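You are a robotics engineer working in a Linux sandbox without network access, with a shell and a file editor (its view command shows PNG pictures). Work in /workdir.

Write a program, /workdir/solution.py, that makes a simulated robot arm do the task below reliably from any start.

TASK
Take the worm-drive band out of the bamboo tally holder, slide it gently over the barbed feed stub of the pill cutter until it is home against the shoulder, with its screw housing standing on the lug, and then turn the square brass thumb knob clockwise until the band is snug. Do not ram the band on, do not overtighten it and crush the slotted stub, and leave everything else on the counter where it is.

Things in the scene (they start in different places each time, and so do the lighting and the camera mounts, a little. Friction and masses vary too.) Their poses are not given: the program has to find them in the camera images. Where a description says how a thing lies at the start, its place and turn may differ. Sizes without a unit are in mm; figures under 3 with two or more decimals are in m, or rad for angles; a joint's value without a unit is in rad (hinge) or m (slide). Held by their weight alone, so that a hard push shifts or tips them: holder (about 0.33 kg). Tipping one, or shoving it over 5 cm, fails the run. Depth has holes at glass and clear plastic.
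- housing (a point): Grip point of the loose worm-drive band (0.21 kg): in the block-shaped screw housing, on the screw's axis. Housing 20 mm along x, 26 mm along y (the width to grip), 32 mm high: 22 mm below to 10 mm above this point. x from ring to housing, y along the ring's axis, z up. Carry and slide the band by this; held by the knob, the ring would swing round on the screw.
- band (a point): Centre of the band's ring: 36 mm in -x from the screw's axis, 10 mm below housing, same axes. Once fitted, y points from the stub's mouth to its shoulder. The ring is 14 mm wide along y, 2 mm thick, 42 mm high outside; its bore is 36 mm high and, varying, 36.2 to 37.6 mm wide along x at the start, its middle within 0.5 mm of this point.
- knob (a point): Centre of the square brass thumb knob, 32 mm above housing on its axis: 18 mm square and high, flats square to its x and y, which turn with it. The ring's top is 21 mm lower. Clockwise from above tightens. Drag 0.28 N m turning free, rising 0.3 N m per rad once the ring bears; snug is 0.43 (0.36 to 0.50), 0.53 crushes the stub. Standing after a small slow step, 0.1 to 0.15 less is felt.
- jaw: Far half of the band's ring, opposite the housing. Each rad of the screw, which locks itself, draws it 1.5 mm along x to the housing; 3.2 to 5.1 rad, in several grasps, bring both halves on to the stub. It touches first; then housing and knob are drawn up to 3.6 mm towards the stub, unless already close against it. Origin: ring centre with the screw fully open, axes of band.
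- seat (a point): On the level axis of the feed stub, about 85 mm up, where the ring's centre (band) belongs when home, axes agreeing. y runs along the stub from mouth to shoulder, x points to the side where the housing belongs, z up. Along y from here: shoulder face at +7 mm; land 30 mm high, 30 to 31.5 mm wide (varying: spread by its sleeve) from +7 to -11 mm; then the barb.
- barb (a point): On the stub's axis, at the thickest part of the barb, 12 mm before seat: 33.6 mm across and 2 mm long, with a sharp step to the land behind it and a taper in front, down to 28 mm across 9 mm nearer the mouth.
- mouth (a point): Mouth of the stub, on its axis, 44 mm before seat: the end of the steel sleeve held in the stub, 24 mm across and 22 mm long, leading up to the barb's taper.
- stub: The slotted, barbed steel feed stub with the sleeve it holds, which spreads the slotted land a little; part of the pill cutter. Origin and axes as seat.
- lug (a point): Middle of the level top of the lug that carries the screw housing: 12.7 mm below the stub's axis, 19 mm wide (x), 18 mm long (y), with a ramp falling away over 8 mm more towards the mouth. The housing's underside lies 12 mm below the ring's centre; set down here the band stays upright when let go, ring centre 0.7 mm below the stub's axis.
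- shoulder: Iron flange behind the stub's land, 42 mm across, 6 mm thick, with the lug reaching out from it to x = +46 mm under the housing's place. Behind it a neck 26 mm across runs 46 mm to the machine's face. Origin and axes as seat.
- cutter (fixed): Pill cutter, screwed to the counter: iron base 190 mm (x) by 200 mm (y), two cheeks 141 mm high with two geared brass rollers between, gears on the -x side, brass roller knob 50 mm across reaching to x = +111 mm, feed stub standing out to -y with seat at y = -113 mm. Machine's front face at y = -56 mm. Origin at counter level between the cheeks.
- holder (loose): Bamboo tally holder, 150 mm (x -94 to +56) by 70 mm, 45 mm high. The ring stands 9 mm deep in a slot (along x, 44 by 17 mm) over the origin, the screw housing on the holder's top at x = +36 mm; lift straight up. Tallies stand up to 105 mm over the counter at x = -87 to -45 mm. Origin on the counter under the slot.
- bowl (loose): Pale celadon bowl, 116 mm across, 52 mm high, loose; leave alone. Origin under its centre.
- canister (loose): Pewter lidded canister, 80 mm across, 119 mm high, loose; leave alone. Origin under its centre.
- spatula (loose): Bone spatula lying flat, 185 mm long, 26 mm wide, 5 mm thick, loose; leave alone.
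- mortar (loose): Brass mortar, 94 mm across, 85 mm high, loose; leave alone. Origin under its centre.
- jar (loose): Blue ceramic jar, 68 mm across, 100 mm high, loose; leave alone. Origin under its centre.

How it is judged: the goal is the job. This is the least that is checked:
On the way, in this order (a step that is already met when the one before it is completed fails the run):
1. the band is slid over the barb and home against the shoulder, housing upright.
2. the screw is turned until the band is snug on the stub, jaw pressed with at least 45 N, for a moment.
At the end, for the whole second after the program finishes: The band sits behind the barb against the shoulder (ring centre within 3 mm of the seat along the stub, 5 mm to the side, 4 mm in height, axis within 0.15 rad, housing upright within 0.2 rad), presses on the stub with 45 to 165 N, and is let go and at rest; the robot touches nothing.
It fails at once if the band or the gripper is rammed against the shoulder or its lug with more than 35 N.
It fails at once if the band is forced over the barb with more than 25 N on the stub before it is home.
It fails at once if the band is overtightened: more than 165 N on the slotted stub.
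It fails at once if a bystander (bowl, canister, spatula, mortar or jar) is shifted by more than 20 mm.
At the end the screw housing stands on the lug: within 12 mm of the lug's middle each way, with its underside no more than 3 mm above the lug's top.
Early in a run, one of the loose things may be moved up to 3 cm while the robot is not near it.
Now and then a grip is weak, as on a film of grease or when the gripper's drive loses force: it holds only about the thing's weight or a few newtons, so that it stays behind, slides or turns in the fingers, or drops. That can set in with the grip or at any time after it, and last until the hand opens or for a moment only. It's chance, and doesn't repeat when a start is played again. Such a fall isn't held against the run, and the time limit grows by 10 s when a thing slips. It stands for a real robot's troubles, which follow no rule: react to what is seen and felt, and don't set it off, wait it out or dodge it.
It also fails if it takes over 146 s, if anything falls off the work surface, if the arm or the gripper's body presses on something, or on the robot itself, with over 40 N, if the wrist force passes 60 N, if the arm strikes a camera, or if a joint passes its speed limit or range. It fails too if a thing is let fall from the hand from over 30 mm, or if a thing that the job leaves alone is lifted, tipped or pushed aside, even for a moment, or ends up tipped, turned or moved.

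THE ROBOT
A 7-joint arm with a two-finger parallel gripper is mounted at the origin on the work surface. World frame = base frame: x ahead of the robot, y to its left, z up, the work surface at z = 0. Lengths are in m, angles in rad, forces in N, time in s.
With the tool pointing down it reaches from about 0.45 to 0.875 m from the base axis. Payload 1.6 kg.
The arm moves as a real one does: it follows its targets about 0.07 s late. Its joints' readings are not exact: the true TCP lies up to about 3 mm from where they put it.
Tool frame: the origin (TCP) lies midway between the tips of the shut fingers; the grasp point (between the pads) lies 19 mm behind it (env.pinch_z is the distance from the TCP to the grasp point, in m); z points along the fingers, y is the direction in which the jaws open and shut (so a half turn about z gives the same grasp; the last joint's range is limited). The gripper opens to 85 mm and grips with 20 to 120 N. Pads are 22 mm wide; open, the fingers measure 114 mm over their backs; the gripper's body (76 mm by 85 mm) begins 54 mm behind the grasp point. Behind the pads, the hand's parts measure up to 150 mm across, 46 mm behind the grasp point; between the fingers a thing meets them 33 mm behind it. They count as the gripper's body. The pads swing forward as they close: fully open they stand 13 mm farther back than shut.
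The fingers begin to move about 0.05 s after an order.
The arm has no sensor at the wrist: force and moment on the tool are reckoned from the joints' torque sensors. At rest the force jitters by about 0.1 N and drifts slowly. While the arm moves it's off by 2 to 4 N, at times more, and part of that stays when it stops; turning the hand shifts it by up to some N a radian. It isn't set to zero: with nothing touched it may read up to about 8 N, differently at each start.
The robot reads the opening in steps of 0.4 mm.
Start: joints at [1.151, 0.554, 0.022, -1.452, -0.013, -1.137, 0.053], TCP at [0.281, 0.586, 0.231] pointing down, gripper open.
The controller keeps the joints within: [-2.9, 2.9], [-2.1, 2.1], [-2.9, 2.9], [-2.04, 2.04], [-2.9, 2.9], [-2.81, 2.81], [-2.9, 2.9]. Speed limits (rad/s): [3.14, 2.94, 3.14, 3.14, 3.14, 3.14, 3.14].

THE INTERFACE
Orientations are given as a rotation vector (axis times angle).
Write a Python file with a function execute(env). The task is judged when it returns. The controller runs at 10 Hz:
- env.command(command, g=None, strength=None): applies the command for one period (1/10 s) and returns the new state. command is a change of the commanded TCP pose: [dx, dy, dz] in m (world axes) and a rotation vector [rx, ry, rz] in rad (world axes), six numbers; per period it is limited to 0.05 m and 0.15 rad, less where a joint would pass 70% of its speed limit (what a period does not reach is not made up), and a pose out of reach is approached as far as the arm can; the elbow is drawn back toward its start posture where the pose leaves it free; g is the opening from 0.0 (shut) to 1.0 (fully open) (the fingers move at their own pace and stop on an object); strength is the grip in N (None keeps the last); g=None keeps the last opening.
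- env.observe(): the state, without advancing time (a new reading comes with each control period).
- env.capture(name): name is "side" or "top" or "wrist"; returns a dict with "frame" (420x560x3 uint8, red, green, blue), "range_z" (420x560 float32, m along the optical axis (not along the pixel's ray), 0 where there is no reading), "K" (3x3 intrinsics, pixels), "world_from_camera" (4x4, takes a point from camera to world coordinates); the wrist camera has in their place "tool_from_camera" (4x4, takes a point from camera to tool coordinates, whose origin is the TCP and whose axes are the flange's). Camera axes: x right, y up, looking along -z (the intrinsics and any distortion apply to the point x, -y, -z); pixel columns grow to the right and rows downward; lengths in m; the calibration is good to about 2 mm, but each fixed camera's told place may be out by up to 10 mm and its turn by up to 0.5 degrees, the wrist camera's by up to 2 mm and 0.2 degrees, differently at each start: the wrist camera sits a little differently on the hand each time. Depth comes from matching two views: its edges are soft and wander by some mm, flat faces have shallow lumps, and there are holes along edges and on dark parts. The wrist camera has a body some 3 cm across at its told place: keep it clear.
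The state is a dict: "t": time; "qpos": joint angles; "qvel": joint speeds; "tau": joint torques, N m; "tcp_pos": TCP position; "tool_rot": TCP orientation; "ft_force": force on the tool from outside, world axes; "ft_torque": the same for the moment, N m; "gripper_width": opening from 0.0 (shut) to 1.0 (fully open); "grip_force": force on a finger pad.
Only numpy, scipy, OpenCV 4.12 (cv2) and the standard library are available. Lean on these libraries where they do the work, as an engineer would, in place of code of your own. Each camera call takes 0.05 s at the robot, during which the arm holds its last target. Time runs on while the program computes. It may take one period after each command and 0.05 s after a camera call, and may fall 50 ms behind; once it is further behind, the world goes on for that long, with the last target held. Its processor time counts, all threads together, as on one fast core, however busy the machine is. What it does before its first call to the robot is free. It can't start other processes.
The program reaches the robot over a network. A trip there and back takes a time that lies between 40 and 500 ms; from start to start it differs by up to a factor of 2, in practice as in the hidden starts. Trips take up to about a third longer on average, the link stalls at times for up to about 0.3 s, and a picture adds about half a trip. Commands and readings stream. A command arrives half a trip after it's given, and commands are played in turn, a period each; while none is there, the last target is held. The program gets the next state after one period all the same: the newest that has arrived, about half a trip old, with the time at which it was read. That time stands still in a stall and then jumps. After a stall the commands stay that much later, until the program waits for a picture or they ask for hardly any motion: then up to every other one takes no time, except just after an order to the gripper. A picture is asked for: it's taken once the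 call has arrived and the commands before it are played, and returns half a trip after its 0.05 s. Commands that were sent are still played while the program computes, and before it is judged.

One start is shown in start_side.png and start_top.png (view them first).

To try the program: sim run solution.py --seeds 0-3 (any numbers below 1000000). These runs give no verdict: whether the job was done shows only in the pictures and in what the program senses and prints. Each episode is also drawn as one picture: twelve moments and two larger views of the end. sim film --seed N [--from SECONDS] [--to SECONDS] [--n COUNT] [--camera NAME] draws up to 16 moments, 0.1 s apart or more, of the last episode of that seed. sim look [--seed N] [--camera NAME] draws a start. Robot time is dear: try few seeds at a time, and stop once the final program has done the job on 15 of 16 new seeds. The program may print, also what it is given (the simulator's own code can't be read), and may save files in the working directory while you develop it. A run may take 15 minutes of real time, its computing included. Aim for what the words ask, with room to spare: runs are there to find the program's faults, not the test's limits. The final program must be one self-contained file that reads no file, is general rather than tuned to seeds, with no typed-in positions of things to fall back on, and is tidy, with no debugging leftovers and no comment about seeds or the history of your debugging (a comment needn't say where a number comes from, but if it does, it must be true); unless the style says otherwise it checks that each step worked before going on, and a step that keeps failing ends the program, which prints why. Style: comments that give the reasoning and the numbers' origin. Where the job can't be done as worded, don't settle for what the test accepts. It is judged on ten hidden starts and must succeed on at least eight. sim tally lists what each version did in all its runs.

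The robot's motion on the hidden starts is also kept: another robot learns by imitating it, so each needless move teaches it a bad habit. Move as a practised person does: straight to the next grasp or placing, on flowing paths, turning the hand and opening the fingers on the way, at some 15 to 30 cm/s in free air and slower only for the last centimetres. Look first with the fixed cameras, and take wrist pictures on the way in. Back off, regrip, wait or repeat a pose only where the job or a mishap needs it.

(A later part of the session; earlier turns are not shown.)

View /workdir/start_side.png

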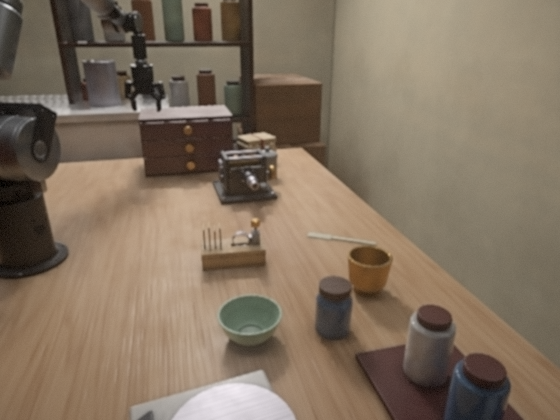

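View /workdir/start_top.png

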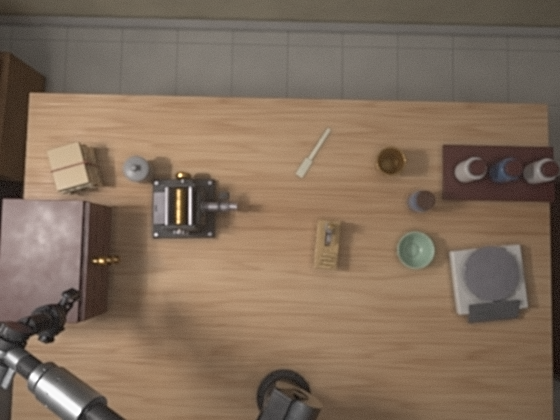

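```bash
cd /workdir/dev; wc -l vision.py motion.py task.py wrap.py inject.py; cat vision.py
```

```bash
cd /workdir/dev; cat motion.py wrap.py inject.py
```

```bash
cd /workdir/dev; head -c 29000 task.py
```

```bash
cd /workdir/dev; tail -c +29001 task.py; cd ..; sim tally
```

```text
  343 vision.py
  165 motion.py
  593 task.py
   20 wrap.py
   20 inject.py
 1141 total
import cv2
import numpy as np
from scipy import ndimage
from scipy.optimize import least_squares
from scipy.spatial.transform import Rotation

MM = 1e-3


class Failure(Exception):
    """A step that cannot be put right; its text says why."""


# ------------------------------------------------------------------ geometry

def frame(pos=(0, 0, 0), yaw=0.0, pitch=0.0, roll=0.0):
    """4x4 pose from a place and turns about z, then the new y, then the new x."""
    pose = np.eye(4)
    pose[:3, :3] = Rotation.from_euler('ZYX', [yaw, pitch, roll]).as_matrix()
    pose[:3, 3] = pos
    return pose


def shift(x=0.0, y=0.0, z=0.0):
    """Pure offset, in mm."""
    return frame(np.array([x, y, z]) * MM)


def local(pose, pts):
    """World points in the axes of a pose, in mm."""
    return (pts - pose[:3, 3]) @ pose[:3, :3] / MM


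def azimuth(pos):
    return np.arctan2(pos[1], pos[0])


def yaw_of(pose):
    return azimuth(pose[:, 0])


def wrap(angle, period=2 * np.pi):
    return (angle + period / 2) % period - period / 2


def within(pts, lo, hi):
    return ((pts > lo) & (pts < hi)).all(axis=1)


# ------------------------------------------------- finding things from above

# Reliefs seen from above, as (x0, x1, y0, y1, height) in mm, later boxes over
# earlier ones. The first box is the bare counter round the thing. Sizes are the
# task's; the cutter's tray and inner heights are read off top-camera depth.
CUTTER_RELIEF = [(-110, 110, -175, 115, 0), (-95, 95, -100, 100, 14), (-50, 50, 56, 95, 50),
                 (-72, 72, -56, 56, 105), (-72, 72, -16, 16, 130), (-72, -56, -45, 45, 138),
                 (56, 72, -45, 45, 138), (-15, 15, -157, -56, 98), (27, 46, -132, -100, 72),
                 (85, 111, -22, 22, 90)]
HOLDER_RELIEF = [(-110, 72, -51, 51, 0), (-94, 56, -35, 35, 45), (-87, -45, -20, 20, 72),
                 (-21, 26, -7, 7, 70), (26, 46, -11, 11, 95)]


def cloud(shot, camera, max_slope=np.inf):
    """Points of a depth picture. max_slope drops the ones smeared across edges."""
    z, K = shot['range_z'], shot['K']
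    good = z > 0
    if np.isfinite(max_slope):
        box = np.ones((3, 3), np.uint8)
        spread = cv2.dilate(z, box) - cv2.erode(np.where(good, z, np.float32(9)), box)
        good &= spread < max_slope * 2 * z / K[0, 0]
    v, u = np.nonzero(good)
    z = z[good]
    pts = np.c_[(u - K[0, 2]) / K[0, 0] * z, (K[1, 2] - v) / K[1, 1] * z, -z]
    return pts @ camera[:3, :3].T + camera[:3, 3]


def levelled(pts):
    """Heights taken from the counter as seen, which removes a fixed camera's tilt."""
    some = pts[::7]
    A = np.c_[some[:, :2], np.ones(len(some))]
    plane = np.array([0, 0, np.median(some[np.abs(some[:, 2]) < 0.04, 2])])
    for tolerance in (0.02, 0.01, 0.006):
        on = np.abs(some[:, 2] - A @ plane) < tolerance
        plane = np.linalg.lstsq(A[on], some[on, 2], rcond=None)[0]
    return np.c_[pts[:, :2], pts[:, 2] - pts[:, :2] @ plane[:2] - plane[2]]


def match_relief(pts, relief, centre, reach, yaws, cell):
    """Pose within reach of centre whose relief fits best, and the rms misfit (m)."""
    r = int(np.hypot(*np.abs(relief[0][:4]).reshape(2, 2).max(axis=1)) * MM / cell)
    half = np.ceil(np.broadcast_to(reach, 2) / cell).astype(int) + r
    corner = np.asarray(centre) - half * cell
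    ij = np.round((pts[:, :2] - corner) / cell).astype(int)
    inside = within(ij, -1, 2 * half + 1) & (pts[:, 2] > -0.03)
    shape = tuple(2 * half + 1)
    cells = np.ravel_multi_index(ij[inside].T, shape)
    count = np.bincount(cells, minlength=np.prod(shape))
    total = np.bincount(cells, np.minimum(pts[inside, 2], 0.2), np.prod(shape))
    height = (total / np.maximum(count, 1)).reshape(shape).astype(np.float32)
    seen = (count > 0).reshape(shape).astype(np.float32)

    def slide(image, template):
        return cv2.matchTemplate(image, template, cv2.TM_CCORR)

    X, Y = np.mgrid[-r:r + 1, -r:r + 1] * cell / MM
    best = (None, np.inf)
    for yaw in yaws:
        x, y = np.cos(yaw) * X + np.sin(yaw) * Y, np.cos(yaw) * Y - np.sin(yaw) * X
        model, mask = np.zeros((2, *X.shape), np.float32)
        for x0, x1, y0, y1, top in relief:
            box = (x >= x0) & (x <= x1) & (y >= y0) & (y <= y1)
            model[box], mask[box] = top * MM, 1
        # Squared difference over the cells seen. A hidden cell counts as 30 mm
        # out, so that a place out of sight is no good match.
        error = (slide(height ** 2 - 0.03 ** 2 * seen, mask) - 2 * slide(height, model)
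                 + slide(seen, model ** 2)) / mask.sum() + 0.03 ** 2
        at = np.unravel_index(error.argmin(), error.shape)
        if error[at] < best[1]:
            best = (frame([*(corner + (np.array(at) + r) * cell), 0], yaw), error[at])
    return best[0], np.sqrt(max(best[1], 0))


def find_on_counter(pts, relief):
    """Search all the counter within the arm's reach, coarsely and then finely."""
    pose, _ = match_relief(pts, relief, (0.55, 0), (0.3, 0.6), np.radians(np.arange(-180, 180, 12)), 0.01)
    yaws = yaw_of(pose) + np.radians(np.arange(-12, 13, 2))
    return match_relief(pts, relief, pose[:2, 3], 0.024, yaws, 0.004)


def band_end_forward(holder, shot):
    """The holder's pose or its half turn, whichever has the steel ring where it belongs.

    From the top camera's distance the tallies' heights are much like the band's,
    but bamboo is yellow and steel is grey.
    """
    ring = np.mgrid[-12:25:4, -4:5:4, 72:73].reshape(3, -1).T * MM

    def greyness(pose):
        x, y, z = local(shot['world_from_camera'], ring @ pose[:3, :3].T + pose[:3, 3]).T
        u, v, _ = np.round(shot['K'] @ np.array([x / -z, y / z, z / z])).astype(int)
        red, _, blue = shot['frame'][v, u].mean(axis=0)
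        return blue / red

    # The holder's middle is at x = -19 mm.
    return max(holder, holder @ frame((-38 * MM, 0, 0), np.pi), key=greyness)


# ------------------------------------------- fitting solids to wrist pictures
# Each solid is a signed distance, in mm, built from the task's dimensions.

# On a flat surface the ring reaches 9 mm below the housing, 46 mm from its outer edge.
STANDING_PITCH = 0.2


def corner_distance(*excess):
    """Distance to a solid from how far a point lies beyond each pair of its faces."""
    excess = np.array(excess)
    return np.sqrt((np.maximum(excess, 0) ** 2).sum(axis=0)) + np.minimum(excess.max(axis=0), 0)


def knob_distance(x, y, z):
    """The knob about its centre. The bevel and the round cap are read off wrist depth."""
    cube = corner_distance(abs(x) - 7.5, abs(y) - 7.5, abs(z) - 7.5) - 1.5
    return np.minimum(cube, corner_distance(np.hypot(x, y) - 7, abs(z - 5) - 5.4))


def band_distance(p, knob_turn):
    """The band, in the axes of its housing point. The collar is read off wrist depth."""
    x, y, z = p.T
    c, s = np.cos(knob_turn), np.sin(knob_turn)
    return np.minimum.reduce([
        corner_distance(abs(x) - 9, abs(y) - 12, abs(z + 6) - 15) - 1,
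        corner_distance(np.hypot(x, y) - 7, abs(z - 10) - 3),
        knob_distance(c * x + s * y, c * y - s * x, z - 32),
        corner_distance(abs(np.hypot(x + 36, z + 10) - 19.7) - 1.3, abs(y) - 7)])


def stub_distance(p):
    """Sleeve, barb, land, shoulder, neck and lug, in the axes of the seat."""
    x, y, z = p.T
    r = np.hypot(x, z)
    return np.minimum.reduce([
        corner_distance(r - 12, abs(y + 33) - 11),
        corner_distance(r - np.interp(y, [-22, -13], [14, 16.8]), abs(y + 16.5) - 5.5),
        corner_distance(np.hypot(x * 15 / 15.4, z) - 15, abs(y + 2) - 9),
        corner_distance(r - 21, abs(y - 10) - 3),
        corner_distance(r - 13, abs(y - 36) - 23),
        corner_distance(abs(x - 36.5) - 9.5, abs(y - 1) - 12, abs(z + 17.7) - 5)])


def fit(residual, start, scales=(3.0, 0.6)):
    """Robust least squares, first forgiving and then strict about stray points."""
    for scale in scales:
        start = least_squares(residual, start, loss='cauchy', f_scale=scale, x_scale='jac',
                              ftol=1e-4, max_nfev=15).x
    return start


def fit_square(residual, size):
    """A fit whose last unknown is the knob's turn, tried from three angles in a quarter turn."""
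    starts = [fit(residual, np.r_[np.zeros(size - 1), turn], (2.0,)) for turn in (-0.52, 0, 0.52)]
    return fit(residual, min(starts, key=lambda v: np.minimum(abs(residual(v)), 2).sum()), (0.6,))


def thinned(pts, count=1500):
    return pts[::max(1, len(pts) // count)]


def fit_stub(pts, guess):
    """Seat pose near a guess, and the share of the nearby points lying on the stub."""
    near = local(guess, pts)
    near = thinned(near[within(near, (-55, -80, -20), (80, 30, 28))], 300)
    # The top camera's place and turn can put the guess out by some 30 mm.
    offsets = np.mgrid[-32:33:4, -40:33:4, 0:1].reshape(3, -1).T
    support = [np.maximum(0, 3 - abs(stub_distance(near - offset))).sum() for offset in offsets]
    guess = guess @ shift(*offsets[np.argmax(support)])
    pts = thinned(pts[within(local(guess, pts), (-28, -55, -20), (54, 40, 28))])
    if len(pts) < 300:
        return guess, 0.0

    def pose(v):
        return guess @ frame(v[:3] * MM, v[3])

    v = fit(lambda v: stub_distance(local(pose(v), pts)), np.zeros(4))
    return pose(v), np.mean(abs(stub_distance(local(pose(v), pts))) < 1.2)


def fit_holder(pts, guess):
    """Holder pose near a guess; its long edges give the heading of the slot."""
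    pts = thinned(pts[within(local(guess, pts), (-40, -45, 10), (66, 45, 50))], 3000)
    if len(pts) < 300:
        return guess

    def pose(v):
        return guess @ frame(v[:3] * MM, v[3])

    def residual(v):
        x, y, z = local(pose(v), pts).T
        return corner_distance(abs(x + 19) - 75, abs(y) - 35, z - 45)

    return pose(fit(residual, np.zeros(4)))


def fit_band(pts, guess, free):
    """Housing pose and knob turn near a guess, and the share of points on the band.

    free lists which of x, y, z, yaw, pitch and roll may differ from the guess.
    """
    pts = thinned(pts)
    if len(pts) < 200:
        return guess, 0.0, 0.0

    def pose(v):
        full = np.zeros(6)
        full[free] = v[:-1]
        return guess @ frame(full[:3] * MM, *full[3:])

    def residual(v):
        return band_distance(local(pose(v), pts), v[-1])

    v = fit_square(residual, len(free) + 1)
    return pose(v), v[-1], np.mean(abs(residual(v)) < 1.2)


def fit_held_band(pts, hand, expected):
    """Housing pose in the hand's axes, the knob's turn and the share of points on the band.

    Between the pads the band can only slide and pitch. If it is not where it was,
    try it lower down and with the ring swung down.
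    """
    best = (expected, 0.0, 0.0)
    for drop, swing in ((0, 0), (8, 0), (4, 0.4), (16, 0), (12, 0.4), (8, 0.9)):
        guess = hand @ expected @ frame((0, 0, -drop * MM), pitch=-swing)
        near = within(local(guess, pts), (-62, -12, -35), (20, 12, 45))
        band, turn, share = fit_band(pts[near], guess, [0, 2, 4])
        if share > best[2]:
            best = (np.linalg.inv(hand) @ band, turn, share)
        if share > 0.9:
            break
    return best


def fit_fallen_band(pts, near):
    """Housing pose and knob turn of a band lying or standing loose among pts, or None."""
    cells = np.round((pts[:, :2] - near[:2]) / 0.004).astype(int) + 75
    inside = within(cells, -1, 151)
    pts, cells = pts[inside], tuple(cells[inside].T)
    taken = np.zeros((151, 151), int)
    np.add.at(taken, cells, 1)
    labels = ndimage.label(ndimage.binary_dilation(taken > 2))[0][cells]
    lumps = [pts[labels == label] for label in np.unique(labels) if label]
    lumps = [lump for lump in lumps if len(lump) > 250 and 0.025 < np.ptp(lump[:, :2], axis=0).max() < 0.1]
    for lump in sorted(lumps, key=lambda lump: np.linalg.norm(lump.mean(axis=0)[:2] - near[:2]))[:3]:
        top = [*lump[:, :2].mean(axis=0), np.percentile(lump[:, 2], 97)]
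        # It rests on either side, or upright on ring and housing. Each offset leads
        # from the middle of what is then seen, at its top's height, to the housing point.
        rests = [frame(roll=np.pi / 2) @ shift(8, -13, -4), frame(roll=-np.pi / 2) @ shift(8, 13, -4),
                 shift(7, 0, -42) @ frame(pitch=STANDING_PITCH)]
        guesses = [frame(top, yaw) @ rest for rest in rests for yaw in np.radians(np.arange(0, 360, 15))]
        some = thinned(lump, 200)
        guesses.sort(key=lambda guess: np.minimum(abs(band_distance(local(guess, some), 0)), 8).sum())
        fits = [fit_band(thinned(lump, 500), guess, range(6)) for guess in guesses[:5]]
        band, turn, share = max(fits, key=lambda found: found[2])
        print('lump', len(lump), [round(f[2], 2) for f in fits], band[:3, 3], np.degrees(Arm.vector(band, 0)[3:]))  #DEV
        if share > 0.75:
            return band, turn
    return None


def fit_knob(pts, guess):
    """Pose of the knob's centre near a guess, turned as its flats are, and the share of points on it."""
    p = local(guess, pts)
    pts = thinned(pts[(np.hypot(p[:, 0], p[:, 1]) < 17) & (abs(p[:, 2] - 1) < 13)])
    if len(pts) < 150:
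        return guess, 0.0

    def pose(v):
        return guess @ frame(v[:3] * MM, v[3])

    def residual(v):
        return knob_distance(*local(pose(v), pts).T)

    v = fit_square(residual, 4)
    return pose(v), np.mean(abs(residual(v)) < 1.2)


def pad_offset(pts, opening):
    """How far the finger pads appear from where they are (tool axes, m).

    The camera sits up to 2 mm off its told place. The pads are 22 mm wide, so
    their edges facing it are at x = 11 mm; it also sees one pad's inner face.
    """
    p = pts / MM
    p = p[within(p, (-8, -60, -34), (15, 60, -14))]
    half = opening / 2
    face = p[(p[:, 0] < 6) & (abs(p[:, 1] + half) < 4), 1]
    if len(face) < 50:
        raise Failure('the wrist camera does not see the finger pads')
    dy = np.median(face) + half
    edge = p[(p[:, 0] > 7.5) & (abs(abs(p[:, 1] - dy) - half - 3) < 1.5), 0]
    if len(edge) < 50:
        raise Failure('the wrist camera does not see the finger pads')
    return np.array([np.median(edge) - 11, dy, 0]) * MM
```

```text


# ---------------------------------------------------------------------- arm

PERIOD = 0.1
STROKE = 85.0       # mm between the pads when fully open
LEVER = 0.2         # m per rad: weighs turning against travel, so 0.25 m/s is 1.25 rad/s
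TRAVEL = 0.27       # m/s in free air
ACCELERATION = 0.6  # m/s^2
GRIP = 80.0         # N: across the knob's flats this bears over twice the snug torque
SQUASH = 2.0        # mm, measured: at that force the opening reads this much under the thing's width
CLEAR = 44.0        # mm of opening: clears the housing (26) and the knob's corners (25.5) with room
POINTING_DOWN = frame(roll=np.pi)
START_SAG = np.array([0.3, 0.55, 0.45]) * MM  # measured: the first reading lies this far short of the target


def in_reach(target):
    """A free-air pose, moved outward if it lies at the inner edge of the arm's reach (0.45 m)."""
    return np.r_[target[:2] * max(1, 0.465 / np.hypot(*target[:2])), target[2:]]


def round_base(start, end, height):
    """Halfway pose of a swing round the base; a straight line could cut inside the reach."""
    middle = (start + end) / 2
    middle[:2] *= (np.hypot(*start[:2]) + np.hypot(*end[:2])) / 2 / np.hypot(*middle[:2])
    middle[2] = height
    return middle


def has_room(hand, opening, obstacles):
    """Whether the hand can come in along its fingers to a pose without meeting those points.

    Fingers, links, body and camera, at the task's sizes with 5 mm or more to spare.
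    """
    x, y, z = local(hand, obstacles).T
    met = (((abs(x) < 16) & (abs(y) < opening / 2 + 20) & (z > -3))
           | ((abs(x) < 25) & (abs(y) < 80) & (z > 40))
           | ((np.hypot(x, y) < 65) & (z > 65))
           | ((x > 0) & (x < 105) & (abs(y) < 45) & (z > 115)))
    return met.sum() < 5  # a few are stray readings


class Arm:
    """The robot, with the pose it was last told to hold.

    A hand pose is the tool's pose turned so that z is up when the fingers point
    down; holding the band, the hand's axes are then the band's. As a vector it is
    x, y, z, yaw, pitch, roll, with the yaw unwrapped so that turns add up.
    """

    def __init__(self, env):
        self.env = env
        self.state = env.observe()
        # The arm starts told to point straight down, and hangs a little off that.
        self.target = np.r_[self.state['tcp_pos'] + START_SAG, yaw_of(self.hand()), 0, 0]
        self.mount_error = None

    @staticmethod
    def vector(pose, near_yaw):
        yaw, pitch, roll = Rotation.from_matrix(pose[:3, :3]).as_euler('ZYX')
        return np.r_[pose[:3, 3], near_yaw + wrap(yaw - near_yaw), pitch, roll]

    def at(self, pose):
        """Vector of a hand pose. The last joint is at mid range when the yaw is the azimuth."""
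        return self.vector(pose, azimuth(pose[:3, 3]))

    def tool(self):
        pose = frame(self.state['tcp_pos'])
        pose[:3, :3] = Rotation.from_rotvec(self.state['tool_rot']).as_matrix()
        return pose

    def hand(self):
        return self.tool() @ POINTING_DOWN

    def opening(self):
        return self.state['gripper_width'] * STROKE

    def step(self, target=None, opening=None, strength=None):
        """One control period towards a target; none holds the last."""
        target = self.target if target is None else np.array(target, float)
        turn = Rotation.from_euler('ZYX', target[3:]) * Rotation.from_euler('ZYX', self.target[3:]).inv()
        change = np.r_[target[:3] - self.target[:3], turn.as_rotvec()]
        self.state = self.env.command(change, None if opening is None else opening / STROKE, strength)
        self.target = target

    def hold(self, periods):
        for _ in range(periods):
            self.step()

    def path(self, legs):
        """Targets, a period apart, along legs of (pose vector, speed, corner radius).

        Corners are rounded and the speed is ramped, so that the hand flows
        through the waypoints and comes to rest only at the last.
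        """
        weight = np.array([1, 1, 1, LEVER, LEVER, LEVER])
        corners = [self.target * weight] + [leg[0] * weight for leg in legs]
        pts, limit = [corners[0]], [0.0]
        u = np.linspace(0, 1, 41)[1:, None]
        for i, (_, speed, radius) in enumerate(legs):
            a, b, c = pts[-1], corners[i + 1], corners[min(i + 2, len(legs))]
            before, after = np.linalg.norm(b - a) + 1e-9, np.linalg.norm(c - b) + 1e-9
            cut = min(radius, 0.9 * before, 0.5 * after)
            enter, leave = b + (a - b) * cut / before, b + (c - b) * cut / after
            pts += list(a + (enter - a) * u)
            limit += [speed] * len(u)
            if cut > 1e-6:
                bend = np.linalg.norm((c - b) / after - (b - a) / before) + 1e-6
                pts += list((1 - u) ** 2 * enter + 2 * u * (1 - u) * b + u ** 2 * leave)
                limit += [min(speed, np.sqrt(4 * ACCELERATION * cut / bend))] * len(u)
        pts, speed = np.array(pts), np.array(limit)
        length = np.linalg.norm(np.diff(pts, axis=0), axis=1)
        speed[-1] = 0
        for i in range(len(length)):
            speed[i + 1] = min(speed[i + 1], np.sqrt(speed[i] ** 2 + 2 * ACCELERATION * length[i]))
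        for i in reversed(range(len(length))):
            speed[i] = min(speed[i], np.sqrt(speed[i + 1] ** 2 + 2 * ACCELERATION * length[i]))
        times = np.r_[0, np.cumsum(2 * length / (speed[1:] + speed[:-1] + 1e-9))]
        ticks = np.linspace(0, times[-1], int(times[-1] / PERIOD) + 2)[1:]
        return np.array([np.interp(ticks, times, column) for column in pts.T]).T / weight

    def move(self, legs, opening=None, watch=None):
        """Follow legs to the end (True), or brake as soon as watch() holds (False)."""
        for target in self.path(legs):
            change = target - self.target
            self.step(target, opening)
            opening = None
            if watch and watch():
                for share in (0.6, 0.25):
                    self.step(self.target + share * change)
                return False
        return True

    def grip(self, width, slack=1.3):
        """Shut the fingers; True once they press properly on something that wide (mm)."""
        self.step(opening=max(width - 26, 0), strength=GRIP)
        for _ in range(15):  # the fingers' travel, a round trip and a stall
            self.step()
            if self.holds(width, slack):
                return True
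        return False

    def holds(self, width, slack=1.3):
        return self.state['grip_force'] > GRIP / 2 and abs(self.opening() - width + SQUASH) < slack

    def release(self, opening=CLEAR):
        """Open the fingers; they need 0.05 s to start and 0.2 s to get clear."""
        self.step(opening=opening)
        self.hold(2)

    def look(self):
        """Wrist picture as world points, without those on the hand itself."""
        self.hold(2)  # the arm lags its target, so let it come to rest first
        shot = self.env.capture('wrist')
        self.state = self.env.observe()
        if np.linalg.norm(self.state['tcp_pos'] - self.target[:3]) > 2.5 * MM:
            self.target = self.at(self.hand())  # a pose out of reach is not made up
        pts = cloud(shot, shot['tool_from_camera'], 6)
        if self.mount_error is None:
            self.mount_error = pad_offset(pts, self.opening())
        pts -= self.mount_error
        x, y, z = pts.T / MM
        hand = (z < 3) & (abs(x) < 45) & ((abs(y) > self.opening() / 2 - 0.7) | (z < -58))
        tool = self.tool()
        return pts[~hand] @ tool[:3, :3].T + tool[:3, 3]


_real_execute=execute
def execute(env):
    import pickle,time,traceback
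    class Spy:
        def __init__(s): s.log=[];s.shots=[];s.marks=[];s.notes={};s.pinch_z=env.pinch_z;s.sum=np.zeros(6)
        def observe(s): return env.observe()
        def command(s,c,g=None,strength=None):
            st=env.command(c,g,strength);s.sum=s.sum+c;s.log.append((st,s.sum,g));return st
        def capture(s,n):
            im=env.capture(n);s.shots.append((n,im,env.observe()));return im
        def mark(s,n): s.marks.append((n,len(s.log),env.observe()['t']))
        def note(s,k,v): s.notes[k]=v
    spy=Spy();s0=env.observe();globals()['SPY']=spy
    try: _real_execute(spy)
    except Exception: print(traceback.format_exc())
    finally:
        name='/workdir/dev/data/r_%s_%04d.pkl'%('TAG',int(abs(s0['ft_force'][0])*1000)%10000)
        pickle.dump(dict(log=spy.log,shots=spy.shots,marks=spy.marks,notes=spy.notes,s0=s0),open(name,'wb'));print(name,[(m[0],round(m[2],1)) for m in spy.marks])


_carry=Job.carry;_n=[0]
def _bad_carry(self):
    _n[0]+=1
    if _n[0]==1:
        env=self.arm.env;cmd=env.command;k=[0];AT=int(self.arm.state['ft_force'][0]*1000)%len(WHEN);print('drop at',WHEN[AT])
        def command(c,g=None,strength=None):
            k[0]+=1
            if k[0]==WHEN[AT]: g=.4
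            if k[0]==WHEN[AT]+2: g=0
            return cmd(c,g,strength)
        env.command=command
    _carry(self)
Job.carry=_bad_carry
_sight=Job.sight
def _stop(self):
    _sight(self)
    if _n[0]>1: raise Failure('test over: carried again')
Job.sight=_stop
```

```text


# --------------------------------------------------------- feeling the screw

FREE_DRAG, SNUG_DRAG = 0.28, 0.43  # N m
FREE_TURN = 2.75     # rad turned briskly: the ring bears at 3.2 at the earliest
FEELING_SPEED = 0.2  # rad/s for the rest


class DragGauge:
    """Tells how far the screw's drag has risen above free, from how the wrist gives.

    The moment reading will not do: while the hand turns it wanders by 0.03 to
    0.15 N m, depending on the start, and snug is only 0.15 N m above free. But the
    last joint's servo is a plain spring, so at a steady speed the hand trails its
    target by an angle that follows the drag to about 0.01 N m.

    When the ring will begin to bear is unknown, so one Kalman filter runs for each
    possible bearing point, weighted by how well it foretells the readings. Its
    state is the reading's slowly drifting zero, the rise in drag, and its slope.
    """

    # N m/rad, from comparing many logged strokes with the moment reading.
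    STIFFNESS = 215.0
    # The other joints give under a side load, which turns the hand as well: rad per m
    # of sideways shift and per rad of sideways tilt, fitted to logged strokes.
    SHIFT_GIVE, TILT_GIVE = 1.85, -1.15
    TICK = 1 / 120  # s, seen in the time stamps: a late command delays the motion by whole ticks
    JITTER, DRIFT = 0.008, 0.025  # N m, and N m per root rad, from the same strokes
    # There the slope began at 0.1 to 0.8 N m/rad and steepened to 0.8 as the ring bedded in.
    SLOPE, SLOPE_SPREAD, STEEPENING, SLOPE_DRIFT = 0.15, 0.3, 1.8, 0.45

    def __init__(self):
        self.bearing = np.arange(FREE_TURN + 0.2, 7.0, 0.02)  # the tail allows for slipped turn
        count = len(self.bearing)
        self.mean = np.tile([0, 0, self.SLOPE], (count, 1))
        self.covariance = np.tile(np.diag([0, 0, self.SLOPE_SPREAD ** 2]), (count, 1, 1))
        self.log_weight = np.zeros(count)
        self.turn = 0.0

    def begin(self, hand):
        """A new grip, with a zero of its own."""
        self.sideways = frame(yaw=azimuth(hand[:3, 3]))[:3, 1]  # across the arm
        self.trail = []
        self.zeroed = False

    def add(self, time, hand, turn):
        """One reading of the hand's pose, with the screw's angle."""
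        if self.trail and time == self.trail[-1][0]:
            return  # the link has stalled
        give = (self.SHIFT_GIVE * hand[:3, 3] - self.TILT_GIVE * hand[:3, 2]) @ self.sideways
        self.trail.append((time, self.STIFFNESS * (FEELING_SPEED * time - turn - give)))
        recent = [reading for _, reading in self.trail[-3:]]
        if len(recent) < 3 or abs(np.diff(recent)).max() > 0.065:
            return  # not turning steadily: starting, stopping, or a command came late
        self.mean, self.covariance = self.advanced(turn)
        self.turn = turn
        if not self.zeroed:
            self.mean[:, 0] = recent[-1] - self.mean[:, 1]
            self.covariance[:, 0, 0] += 1
            self.zeroed = True
        surprise = wrap(recent[-1] - self.mean[:, :2].sum(axis=1), self.STIFFNESS * FEELING_SPEED * self.TICK)
        shared = self.covariance[:, :, :2].sum(axis=2)
        variance = shared[:, :2].sum(axis=1) + self.JITTER ** 2
        self.mean += shared * (surprise / variance)[:, None]
        self.covariance -= shared[:, :, None] * shared[:, None, :] / variance[:, None, None]
        self.log_weight -= (surprise ** 2 / variance + np.log(variance)) / 2

    def advanced(self, turn):
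        """Each filter's state carried forward to a later turn."""
        borne = np.maximum(0, turn - np.maximum(self.turn, self.bearing))
        step = np.tile(np.eye(3), (len(borne), 1, 1))
        step[:, 1, 2] = borne
        mean = np.einsum('nij,nj->ni', step, self.mean)
        mean[:, 1:] += self.STEEPENING * np.c_[borne ** 2 / 2, borne]
        covariance = step @ self.covariance @ step.transpose(0, 2, 1)
        covariance[:, 0, 0] += self.DRIFT ** 2 * max(0, turn - self.turn)
        covariance[:, 2, 2] += self.SLOPE_DRIFT ** 2 * borne
        return mean, covariance

    def drag(self, turn):
        """The drag to expect at that turn (N m)."""
        weight = np.exp(self.log_weight - self.log_weight.max())
        return FREE_DRAG + np.average(self.advanced(turn)[0][:, 1], weights=weight)


# ------------------------------------------------------------------- the job

HOUSING_WIDTH, KNOB_WIDTH = 26.0, 18.0
# The knob's top is 41 mm above the housing point and the hand's inner links are
# 52 mm behind the TCP, so the TCP goes 9 mm below that point. It goes 1 mm
# outward too, which keeps the leading pad off the shoulder's rim.
HOUSING_GRIP = shift(1, 0, -9)
# The fingertips end 4 mm below the knob, 8 mm above ring and shoulder.
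KNOB_GRIP = shift(0, 0, -13)
IN_HOLDER = shift(36, 0, 67)         # housing point, from the holder's origin
SEAT = shift(0, -113, 85)            # from the cutter's origin
HOUSING_FROM_RING = shift(36, 0, 10)
# Passing the barb the ring may be 0.7 mm low (lug) to 1.2 mm high (barb).
PASSING_HEIGHT = 0.25
# At home the ring's near half is put almost against the land (the gap is 2.3 to
# 3.6 mm), so that tightening hardly draws the knob away under the fingers.
HOME_SIDE = -2.4
HOME_HEIGHT = -0.4  # just touching the lug, give or take the picture's error
KNOB_AT_HOME = shift(HOME_SIDE + 36, 0, 42 - 0.7)
# Hand height for carrying: the ring, 22 mm lower, clears the tallest loose thing (119 mm).
CARRY_HEIGHT = 0.145
TRIES = 4


class Mishap(Exception):
    """A step went wrong in a way that another try may put right."""


class Job:
    def __init__(self, env):
        self.arm = Arm(env)
        shot = env.capture('top')
        pts = levelled(cloud(shot, shot['world_from_camera']))
        cutter, cutter_misfit = find_on_counter(pts, CUTTER_RELIEF)
        holder, holder_misfit = find_on_counter(pts, HOLDER_RELIEF)
        # True matches leave about 23 and 13 mm.
        if cutter_misfit > 0.035 or holder_misfit > 0.022:
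            raise Failure('the top camera does not show both the cutter and the holder')
        self.holder = band_end_forward(holder, shot)
        self.seat = cutter @ SEAT
        self.tall_things = thinned(pts[pts[:, 2] > 0.025], 10000)
        self.held = np.linalg.inv(HOUSING_GRIP)  # housing point in the hand's axes
        self.grip_force = GRIP                   # pad force when that was last measured
        self.last_held = self.holder[:3, 3]      # where the hand last had the band
        self.lifted = False                      # whether the band hangs in the fingers
        self.knob_turn = 0.0                     # knob's heading in the band's axes

    def run(self):
        arm = self.arm
        view = self.holder_view()
        # The start's height is kept until over the cutter.
        arm.move([(round_base(arm.target, view, arm.target[2]), TRAVEL, 0.25), (view, TRAVEL, 0)], opening=CLEAR + 6)
        band = self.find_in_holder(arm.look())
        if band is None:
            raise Failure('the wrist camera does not find the band in the holder')
        for _ in range(TRIES):
            try:
                knob = self.fit_on(band)
                break
            except Mishap as mishap:
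                print(f'Recovering: {mishap}')
                band = self.recover()
        else:
            raise Failure(f'the band is not home after {TRIES} tries')
        self.tighten(knob)

    # ---- taking the band

    def holder_view(self):
        """Just over the knob, with the whole band in sight beyond the fingertips."""
        return in_reach(self.arm.at(self.holder @ shift(25, 0, 140)))

    def find_in_holder(self, pts):
        # The holder may have been moved by 3 cm since the top picture, itself 2 cm out.
        yaws = yaw_of(self.holder) + np.radians(np.arange(-18, 19, 3))
        guess, _ = match_relief(pts, HOLDER_RELIEF, self.holder[:2, 3], 0.055, yaws, 0.004)
        self.holder = fit_holder(pts, guess)
        guess = self.holder @ IN_HOLDER
        band, self.knob_turn, share = fit_band(
            pts[within(local(guess, pts), (-62, -22, -18), (20, 22, 48))], guess, [0, 1, 2])
        self.log('holder', local(guess, band[:3, 3]), share, self.arm.mount_error * 1e3)
        return band if share > 0.7 else None

    def take(self, band):
        """Come down round the housing and grip it."""
        arm = self.arm
        grip = band @ HOUSING_GRIP
        # The fingertips line up while still above the knob's top.
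        arm.move([(arm.at(grip @ shift(z=56)), 0.2, 0.012), (arm.at(grip), 0.12, 0)], CLEAR + 6)
        self.held = np.linalg.inv(HOUSING_GRIP)
        if not arm.grip(HOUSING_WIDTH):
            raise Mishap('no firm grip on the housing')
        self.grip_force = arm.state['grip_force']

    def carry(self):
        """Lift straight out of the slot and go to where the wrist camera sees the stub."""
        arm = self.arm
        self.lifted = True
        self.note_place()
        clear, top = arm.target.copy(), arm.target.copy()
        clear[2] += 0.012  # the ring stands 9 mm deep
        top[2] = CARRY_HEIGHT
        # Short of the mouth, above it and to the ring's side, the hand hides none of the stub.
        view = in_reach(arm.at(self.seat @ shift(5, -95, 48)))
        legs = [(clear, 0.1, 0), (top, TRAVEL, 0.05),
                (round_base(top, view, CARRY_HEIGHT + 0.005), TRAVEL, 0.15), (view, TRAVEL, 0)]
        weak = set()

        def grip_gone():
            # A moment's weakness only shifts the band, which the next picture measures.
            self.note_place()
            if not arm.holds(HOUSING_WIDTH):
                weak.add(arm.state['t'])
            return len(weak) >= 3

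        if not arm.move(legs, watch=grip_gone):
            raise Mishap('the grip gave way while carrying')

    def note_place(self):
        """Remember where the fingers last had something between them, in case it falls."""
        if self.arm.opening() > KNOB_WIDTH - SQUASH - 2:
            self.last_held = self.arm.state['tcp_pos']

    def measure_held(self, pts):
        """Update where the band sits in the fingers."""
        held, turn, share = fit_held_band(pts, self.arm.hand(), self.held)
        self.log('held', held[:3, 3] * 1e3, np.degrees(Arm.vector(held, 0)[3:]), share)
        if share < 0.7:
            raise Mishap('the band is not seen in the fingers')
        self.held, self.knob_turn = held, turn
        self.grip_force = self.arm.state['grip_force']
        x, _, z, _, pitch, _ = Arm.vector(held, 0)
        # Beyond this too little of the pads is on the housing, or they would meet the shoulder.
        if z < -2 * MM or not -7 * MM < x < 2.5 * MM or abs(pitch) > 0.35:
            raise Mishap('the band has slid too far in the fingers')

    def sight(self):
        """Measure band and stub in one picture, so that the camera's errors cancel."""
        pts = self.arm.look()
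        self.note_place()
        self.measure_held(pts)
        beyond_band = band_distance(local(self.arm.hand() @ self.held, pts), self.knob_turn) > 4
        seat, share = fit_stub(pts[beyond_band], self.seat)
        self.log('seat', local(self.seat, seat[:3, 3]), np.degrees(yaw_of(seat) - yaw_of(self.seat)), share)
        if share < 0.6:
            raise Failure('the wrist camera does not find the stub')
        self.seat = seat
        self.arm.env.note('seat', seat); self.arm.env.note('held', self.held)

    # ---- sliding it on

    def ring_at(self, x, y, z):
        """Hand pose that puts the ring's centre there (mm, the seat's axes)."""
        return self.arm.at(self.seat @ shift(x, y, z) @ HOUSING_FROM_RING @ np.linalg.inv(self.held))

    def ring(self):
        """Where the ring's centre was at the last reading (mm, the seat's axes)."""
        return local(self.seat, (self.arm.hand() @ self.held @ np.linalg.inv(HOUSING_FROM_RING))[:3, 3])

    def fit_on(self, band):
        """Take the band from where it stands and leave it home; returns the knob's pose."""
        arm = self.arm
        self.take(band)
        self.arm.env.mark('lift')
        if self.on_stub(band):
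            y = self.ring()[1]
            no_load = arm.state['ft_force']
        else:
            self.carry()
            self.sight()
            self.arm.env.mark('insert')
            y = -55  # the ring's front edge is 4 mm short of the mouth
            no_load = arm.state['ft_force']
            arm.move([(self.ring_at(0, y - 12, PASSING_HEIGHT), 0.16, 0.012),
                      (self.ring_at(0, y, PASSING_HEIGHT), 0.05, 0)])
        for _ in range(TRIES):
            if self.slide_home(y, no_load):
                break
            print('Recovering: the band has shifted in the fingers or snags')
            y = self.ring()[1] - 6
            arm.move([(self.ring_at(0, y, PASSING_HEIGHT), 0.04, 0)])
            pts = arm.look()
            self.measure_held(pts[stub_distance(local(self.seat, pts)) > 1.5])
            arm.move([(self.ring_at(0, y, PASSING_HEIGHT), 0.02, 0)])
        else:
            raise Mishap('the band will not slide home')
        self.arm.env.mark('open')
        arm.release()
        self.lifted = False
        return self.go_to_knob()

    def on_stub(self, band):
        """Whether the band stands upright with its housing on the lug or its ramp."""
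        x, y, z = local(self.seat, band[:3, 3])
        return abs(x - 36) < 8 and -34 < y < 5 and abs(z - 9) < 6 and band[2, 2] > 0.95

    def slide_home(self, y, no_load):
        """Ease the ring along from y until the shoulder is felt; False if something is amiss on the way."""
        arm = self.arm
        self.arm.env.mark('barb')
        give = np.zeros(3)
        for _ in range(120):
            force = (arm.state['ft_force'] - no_load) @ self.seat[:3, :3]
            reached = self.ring()[1]
            if arm.opening() < HOUSING_WIDTH - SQUASH - 2:
                raise Mishap('the band slipped out of the fingers at the stub')
            if reached > -2.5 and y > 0.5 and force[1] < -3 - 0.2 * max(force[2], 0):  # beyond the lug's rubbing
                self.log('home', self.ring(), y, force, give)
                self.seat = self.seat @ shift(y=reached)  # touch tells this better than the picture
                return True
            if y >= 4 and reached > 3:
                return True  # no shoulder felt: the next picture tells whether the band stayed behind
            # The pad force holds within 1.5 N unless the grip has faltered, and
            # a shift matters until the lug carries the housing.
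            faltered = abs(arm.state['grip_force'] - self.grip_force) > 3 and reached < -18
            if faltered or -force[1] > 8 or np.linalg.norm(force) > 15:
                return False
            # Forces under 3 N may be the sensor's own error, or the band's weight.
            give += 0.03 * (force - np.clip(force, -3, 3))
            # Readings come up to 0.7 s late, so the pace drops as the target gets ahead of
            # them: against a hard stop the arm, some 3 N/mm stiff, then stays under 25 N.
            # That gives about 13 mm/s, falling to 5 mm/s at the shoulder.
            pace = min(0.5 * (8 - (y - reached)), max(0.3 * (1 - y), 0.5), 1.6)
            y = min(y + max(pace, 0), 4)
            settle = np.clip((y + 3) / 3, 0, 1)  # the ring is past the barb from y = -4
            arm.step(self.ring_at(give[0] + settle * HOME_SIDE, y,
                                  give[2] + PASSING_HEIGHT + settle * (HOME_HEIGHT - PASSING_HEIGHT)))
        return False

    # ---- tightening

    def flat_near(self, knob_yaw, yaw):
        """The hand yaw nearest to yaw that puts the pads on the knob's flats."""
        return yaw + wrap(knob_yaw - yaw, np.pi / 2)

    def go_to_knob(self):
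        """Rise from the housing to the knob, winding the wrist back; check the band is home."""
        arm = self.arm
        guess = self.seat @ KNOB_AT_HOME
        over = arm.at(guess @ KNOB_GRIP)
        wound = over.copy()
        # The last joint counts clockwise. Starting it near -1.2 rad leaves room
        # for a half turn within its 2.9 rad either way.
        wound[3] = self.flat_near(yaw_of(self.seat) + self.knob_turn, over[3] + arm.state['qpos'][6] + 1.2)
        arm.move([(over, 0.15, 0.008), (wound, TRAVEL, 0)])
        knob = self.find_knob(guess, 3)
        if knob is None:
            raise Mishap('the band is not standing home on the lug')
        return knob

    def find_knob(self, guess, play):
        """The knob's pose if it shows the band upright and within play (mm) of home, else None."""
        knob, share = fit_knob(self.arm.look(), guess)
        x, y, z = local(self.seat @ KNOB_AT_HOME, knob[:3, 3])
        self.log('knob', np.array([x, y, z]), share)
        return knob if share > 0.7 and abs(x) < 4.5 and abs(y) < play and abs(z) < 3 else None

    def tighten(self, knob):
        """Turn the knob in strokes, winding back between them, until the band is snug."""
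        arm = self.arm
        gauge = DragGauge()
        wound, turned = arm.target[3], 0.0
        for _ in range(2 + TRIES):
            start = arm.at(knob @ KNOB_GRIP)
            start[3] = self.flat_near(yaw_of(knob), arm.target[3])
            arm.move([(start, 0.1, 0)])
            self.arm.env.mark('grip')
            snug = False
            try:
                if not arm.grip(KNOB_WIDTH):
                    raise Mishap('no firm grip on the knob')
                self.arm.env.mark('turn2' if turned else 'turn1')
                if turned < FREE_TURN - 0.4:
                    self.run_down(FREE_TURN - turned)
                else:
                    snug = self.draw_up(gauge, turned)
            except Mishap as mishap:
                print(f'Recovering: {mishap}')
            turned += start[3] - arm.target[3]
            self.arm.env.mark('open')
            arm.release()
            if snug:
                return self.finish(knob, turned, gauge)
            knob_yaw = arm.target[3]
            start[3] = self.flat_near(knob_yaw, wound)
            arm.move([(start, TRAVEL, 0)])
            # Still loose, the band may spring back as far as the barb; the next stroke pushes it home.
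            knob = self.find_knob(knob, 6)
            if knob is None:
                raise Failure('the band came off its place while being tightened')
            # If the fingers slipped round the knob, it has turned less than the hand.
            self.log('short', (yaw_of(knob) - knob_yaw + 0.3) % (np.pi / 2) - 0.3)
            turned -= (yaw_of(knob) - knob_yaw + 0.3) % (np.pi / 2) - 0.3
        raise Failure('the band does not come snug')

    def turning(self, start, turn):
        """Hand pose after a clockwise turn of the knob.

        The drag swings the ring against the shoulder, which pushes the knob back with
        about 5 N. Aiming 1.8 mm beyond the knob's place meets that and keeps the band square.
        """
        lean = (1.8 - local(self.seat, start[:3])[1]) * MM * min(1, turn / 0.06)
        return start + np.r_[self.seat[:3, 1] * lean, -turn, 0, 0]

    def check_knob_grip(self):
        if not self.arm.holds(KNOB_WIDTH):
            raise Mishap('the fingers slipped on the knob')

    def run_down(self, turn):
        """A brisk stroke over turn that is sure to be free."""
        start = self.arm.target
        self.arm.move([(self.turning(start, 0.06), 0.2, 0.005), (self.turning(start, turn), 0.2, 0)],
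                      watch=self.check_knob_grip)

    def draw_up(self, gauge, turned):
        """A slow, steady stroke; True if it ends snug, False if the wrist runs out of travel."""
        arm = self.arm
        start, turn = arm.target, 0.0
        gauge.begin(arm.hand())
        for _ in range(300):
            self.check_knob_grip()
            reached = start[3] - arm.at(arm.hand())[3]
            if reached > 0.09:  # by then the pads have wound up and the arm has settled
                gauge.add(arm.state['t'], arm.hand(), turned + reached)
            # Readings come late, so the test is on the drag foreseen where the hand has
            # been sent, and the hand is never sent far beyond what has been felt.
            snug = gauge.drag(turned + turn) > SNUG_DRAG - 0.015
            if snug or arm.state['qpos'][6] > 2.5:
                if turn - reached < 0.008:
                    return snug
            elif turn - reached < 0.16:
                turn += FEELING_SPEED * PERIOD
            arm.step(self.turning(start, turn))
        raise Failure('the hand does not turn')

    def finish(self, knob, turned, gauge):
        """Lift the hand clear and see that the band has stayed home."""
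        away = self.arm.at(knob @ shift(z=30))
        away[3] = self.arm.target[3]
        self.arm.move([(away, 0.2, 0)])
        self.arm.env.note('final', gauge.drag(turned))
        if self.find_knob(knob, 2.5) is None:
            raise Failure('the band is tightened, but not seen home against the shoulder')
        print(f'Band home and snug: {gauge.drag(turned):.2f} N m after {turned:.2f} rad.')

    # ---- after a mishap

    def recover(self):
        """Get the band out of the fingers, standing somewhere, and return where it is."""
        arm = self.arm
        arm.hold(5)  # let the readings catch up
        x, y, z = self.ring()
        at_stub = np.hypot(x, z) < 45 and -60 < y < 10
        carried_by_lug = at_stub and y > -12
        if self.lifted and not carried_by_lug and arm.opening() > KNOB_WIDTH - SQUASH - 2:
            if at_stub:
                arm.move([(self.ring_at(0, -68, PASSING_HEIGHT), 0.04, 0)])
            self.put_back()
            at_stub = False
        arm.release()
        self.lifted = False
        band = None
        if at_stub:
            self.last_held = arm.state['tcp_pos']
            band = self.find_on_stub(self.look_from(arm.at(self.seat @ shift(25, -20, 65))))
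        elif np.linalg.norm((self.last_held - self.holder[:3, 3])[:2]) < 0.05:
            band = self.find_in_holder(self.look_from(self.holder_view()))
        return self.pick_up_fallen() if band is None else band

    def look_from(self, view):
        """Rise clear of whatever is between the fingers, go to a view and take its picture."""
        up = self.arm.target.copy()
        up[2] = max(up[2], min(view[2], CARRY_HEIGHT))
        self.arm.move([(up, 0.15, 0.02), (view, TRAVEL, 0)])
        return self.arm.look()

    def find_on_stub(self, pts):
        pts = pts[stub_distance(local(self.seat, pts)) > 1.5]
        pts = pts[within(local(self.seat, pts), (-25, -50, -12), (55, 16, 56))]
        fits = [fit_band(pts, self.seat @ shift(35, y, 9), range(6)) for y in (-4, -18)]
        band, self.knob_turn, share = max(fits, key=lambda found: found[2])
        self.log('on stub', local(self.seat, band[:3, 3]), share)
        return band if share > 0.7 and self.on_stub(band) else None

    def put_back(self):
        """Stand a badly held band in the holder again, where it can be gripped afresh."""
        arm = self.arm
        up, over = arm.target.copy(), arm.at(self.holder @ shift(36, 0, 0))
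        up[2] = over[2] = CARRY_HEIGHT
        arm.move([(up, TRAVEL, 0.03), (over, TRAVEL, 0)], watch=self.note_place)
        held, _, share = fit_held_band(arm.look(), arm.hand(), self.held)
        self.note_place()
        self.log('put back', held[:3, 3] * 1e3, np.degrees(Arm.vector(held, 0)[3:]), share)
        if share < 0.6:
            return
        stand = self.holder @ IN_HOLDER
        # Tilting further would bring the camera down among the other things.
        tilt = Arm.vector(stand @ np.linalg.inv(held), arm.target[3])
        hand = frame((0, 0, 0), tilt[3], *np.clip(tilt[4:], -0.5, 0.5))
        hand[:3, 3] = stand[:3, 3] - hand[:3, :3] @ held[:3, 3]
        no_load = arm.state['ft_force']
        arm.move([(arm.at(shift(z=25) @ hand), 0.12, 0.005), (arm.at(shift(z=0.5) @ hand), 0.015, 0)],
                 watch=lambda: arm.state['ft_force'][2] - no_load[2] > 7)

    # ---- after a fall

    def pick_up_fallen(self):
        """Find the fallen band, stand it up if need be, and return its pose."""
        for _ in range(3):
            band, obstacles, counter = self.search()
            if band[2, 2] > 0.85:
                grip = band @ HOUSING_GRIP
                if abs(wrap(yaw_of(grip) - azimuth(grip[:3, 3]))) > 2.7 or not has_room(grip, CLEAR, obstacles):
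                    raise Failure('the fallen band stands where the hand cannot grip it')
                return band
            if abs(band[2, 1]) < 0.9:
                raise Failure('the fallen band neither stands nor lies flat')
            self.stand_up(band, obstacles, counter)
        raise Failure('the fallen band will not stand up')

    def search(self):
        """The fallen band's pose, the points of all else about it, and those of the bare counter."""
        for place in (self.last_held, self.holder[:3, 3], (self.seat @ shift(y=-60))[:3, 3]):
            # The camera's clear view lies outward of the fingers.
            view = frame((*place[:2], 0.2), azimuth(place)) @ shift(x=-50)
            pts = self.look_from(in_reach(self.arm.at(view)))
            raised = levelled(pts)[:, 2] > 0.0035  # the spatula is 5 mm thick
            things = pts[raised]
            holder = local(fit_holder(things, self.holder), things)
            cutter = local(self.seat @ np.linalg.inv(SEAT), things)
            known = (within(holder, (-99, -40, -9), (61, 40, 49)) | within(holder, (-99, -30, 0), (-38, 30, 115))
                     | within(cutter, (-100, -105, -9), (100, 105, 19)) | within(cutter, (-115, -66, 0), (115, 105, 150))
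                     | (stub_distance(local(self.seat, things)) < 4))
            found = fit_fallen_band(things[~known & (things[:, 2] > 0.007)], place)
            if found:
                band, self.knob_turn = found
                others = things[band_distance(local(band, things), self.knob_turn) > 8]
                return band, thinned(others, 10000), thinned(pts[~raised], 10000)
        raise Failure('the band has fallen and is not to be found')

    @staticmethod
    def span_grip(side, lean, flip):
        """Hand pose, in the band's axes, that grips it endwise: from the ring's far side to the housing.

        That is the grip left when the band lies on its side, with side (+-1) times its
        y upward. The hand leans by lean from there towards the knob; flip (+-1) picks
        the hand's half turn. At this opening the pads stand about 7 mm behind the
        TCP, so their tips reach 3 mm past the ring's middle and clear the counter.
        """
        return (shift(-23, 0, -8) @ frame(roll=side * (lean - np.pi / 2))
                @ frame(yaw=flip * np.pi / 2) @ shift(z=-10))

    def stand_up(self, band, obstacles, counter):
        """Right a band lying on its side, with the hand leaning 45 degrees one way and then the other.

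        The arm can lean the hand that far only across its own plane, so the band
        must first lie along the arm, and with room about it.
        """
        side = np.sign(band[2, 1])
        band = frame(band[:3, 3], yaw_of(band), 0, side * np.pi / 2)
        obstacles_and_tall = np.vstack([obstacles, self.tall_things])
        spots = np.mgrid[-0.24:0.25:0.02, -0.24:0.25:0.02].reshape(2, -1).T
        for spot in band[:2, 3] + spots[np.argsort(np.hypot(*spots.T))]:
            floor = counter[np.hypot(*(counter[:, :2] - spot).T) < 0.05, 2]
            crowded = (np.hypot(*(obstacles[:, :2] - spot).T) < 0.07).sum() >= 5
            if crowded or len(floor) < 100 or not 0.52 < np.hypot(*spot) < 0.75:
                continue
            turn = wrap(azimuth(spot) - yaw_of(band))
            in_place = np.allclose(spot, band[:2, 3]) and abs(turn) < 0.5
            ground = frame((*spot, np.median(floor)), yaw_of(band) if in_place else azimuth(spot))
            lying = ground @ shift(z=13.5) @ frame(roll=side * np.pi / 2)
            standing = ground @ shift(z=25.5) @ frame(pitch=STANDING_PITCH)
            flip = 1 if turn > 0 else -1  # keeps the last joint within a quarter turn of mid range
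            upright, leaning = self.span_grip(side, 0, flip), self.span_grip(side, np.pi / 4, flip)
            if all(has_room(pose @ leaning, STROKE, obstacles_and_tall) for pose in (lying, standing)):
                break
        else:
            raise Failure('there is no room to stand the fallen band up')
        if not in_place:
            if not has_room(band @ upright, STROKE, obstacles):
                raise Failure('the fallen band lies where the hand cannot grip it')
            self.transfer(band @ upright, lying @ upright, CARRY_HEIGHT)
        self.transfer(lying @ leaning, standing @ leaning, 0.05)
        self.last_held = ground[:3, 3]

    def transfer(self, grip, place, height):
        """Grip the band endwise, carry it at that height, set it down and draw the hand back
```

```text
."""
        arm = self.arm
        span = 66.0  # mm from the ring's far side to the housing's face
        arm.move([(arm.at(grip @ shift(z=45)), 0.2, 0.02), (arm.at(grip), 0.06, 0)], STROKE)
        if arm.grip(span, slack=3):
            up, over = arm.at(grip), arm.at(place)
            up[2] = over[2] = height
            arm.move([(up, 0.15, 0.02), (over, 0.15, 0.02), (arm.at(place), 0.06, 0)])
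        arm.release(STROKE)
        arm.move([(arm.at(frame(arm.target[:3], *arm.target[3:]) @ shift(z=55)), 0.15, 0)])

    def log(self, *a):
        np.set_printoptions(suppress=True, precision=2, linewidth=150)
        print(*[round(float(x), 3) if isinstance(x, float) else x for x in a])


def execute(env):
    try:
        Job(env).run()
    except Failure as failure:
        print(f'Stopped: {failure}')
versions 1-1: 6 runs
version 2, dev/probe1.py: 2 runs, on seeds 0-1; peak wrist force 1 N, highest fall 0 mm, largest shift of a thing to be left alone 0 mm
version 3, dev/run.py: 1 runs, on seeds 1; peak wrist force 12 N, highest fall 0 mm, largest shift of a thing to be left alone 2 mm
version 4, dev/run.py: 2 runs, on seeds 2-3; peak wrist force 17 N, highest fall 0 mm, largest shift of a thing to be left alone 1 mm
version 5, dev/run.py: 1 runs, on seeds 1; peak wrist force 1 N, highest fall 0 mm, largest shift of a thing to be left alone 0 mm
version 6, dev/run.py: 2 runs, on seeds 2-3; peak wrist force 16 N, highest fall 0 mm, largest shift of a thing to be left alone 0 mm
version 7, dev/run.py: 2 runs, on seeds 2-3; peak wrist force 14 N, highest fall 0 mm, largest shift of a thing to be left alone 0 mm
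version 8, dev/run.py: 6 runs, on seeds 4-9; peak wrist force 16 N, highest fall 0 mm, largest shift of a thing to be left alone 0 mm
version 9, dev/run.py: 2 runs, on seeds 6-7; peak wrist force 9 N, highest fall 0 mm, largest shift of a thing to be left alone 0 mm
version 10, dev/run.py: 4 runs, on seeds 0,3,6,8; peak wrist force 15 N, highest fall 0 mm, largest shift of a thing to be left alone 1 mm
version 11, dev/run.py: 12 runs, on seeds 10-21; peak wrist force 16 N, highest fall 30 mm, largest shift of a thing to be left alone 1 mm
version 12, dev/run.py: 12 runs, on seeds 21-32; peak wrist force 15 N, highest fall 0 mm, largest shift of a thing to be left alone 2 mm
version 13, dev/run.py: 2 runs, on seeds 40-41; peak wrist force 61 N, highest fall 89 mm, largest shift of a thing to be left alone 0 mm
The program as it stands hasn't run.
```

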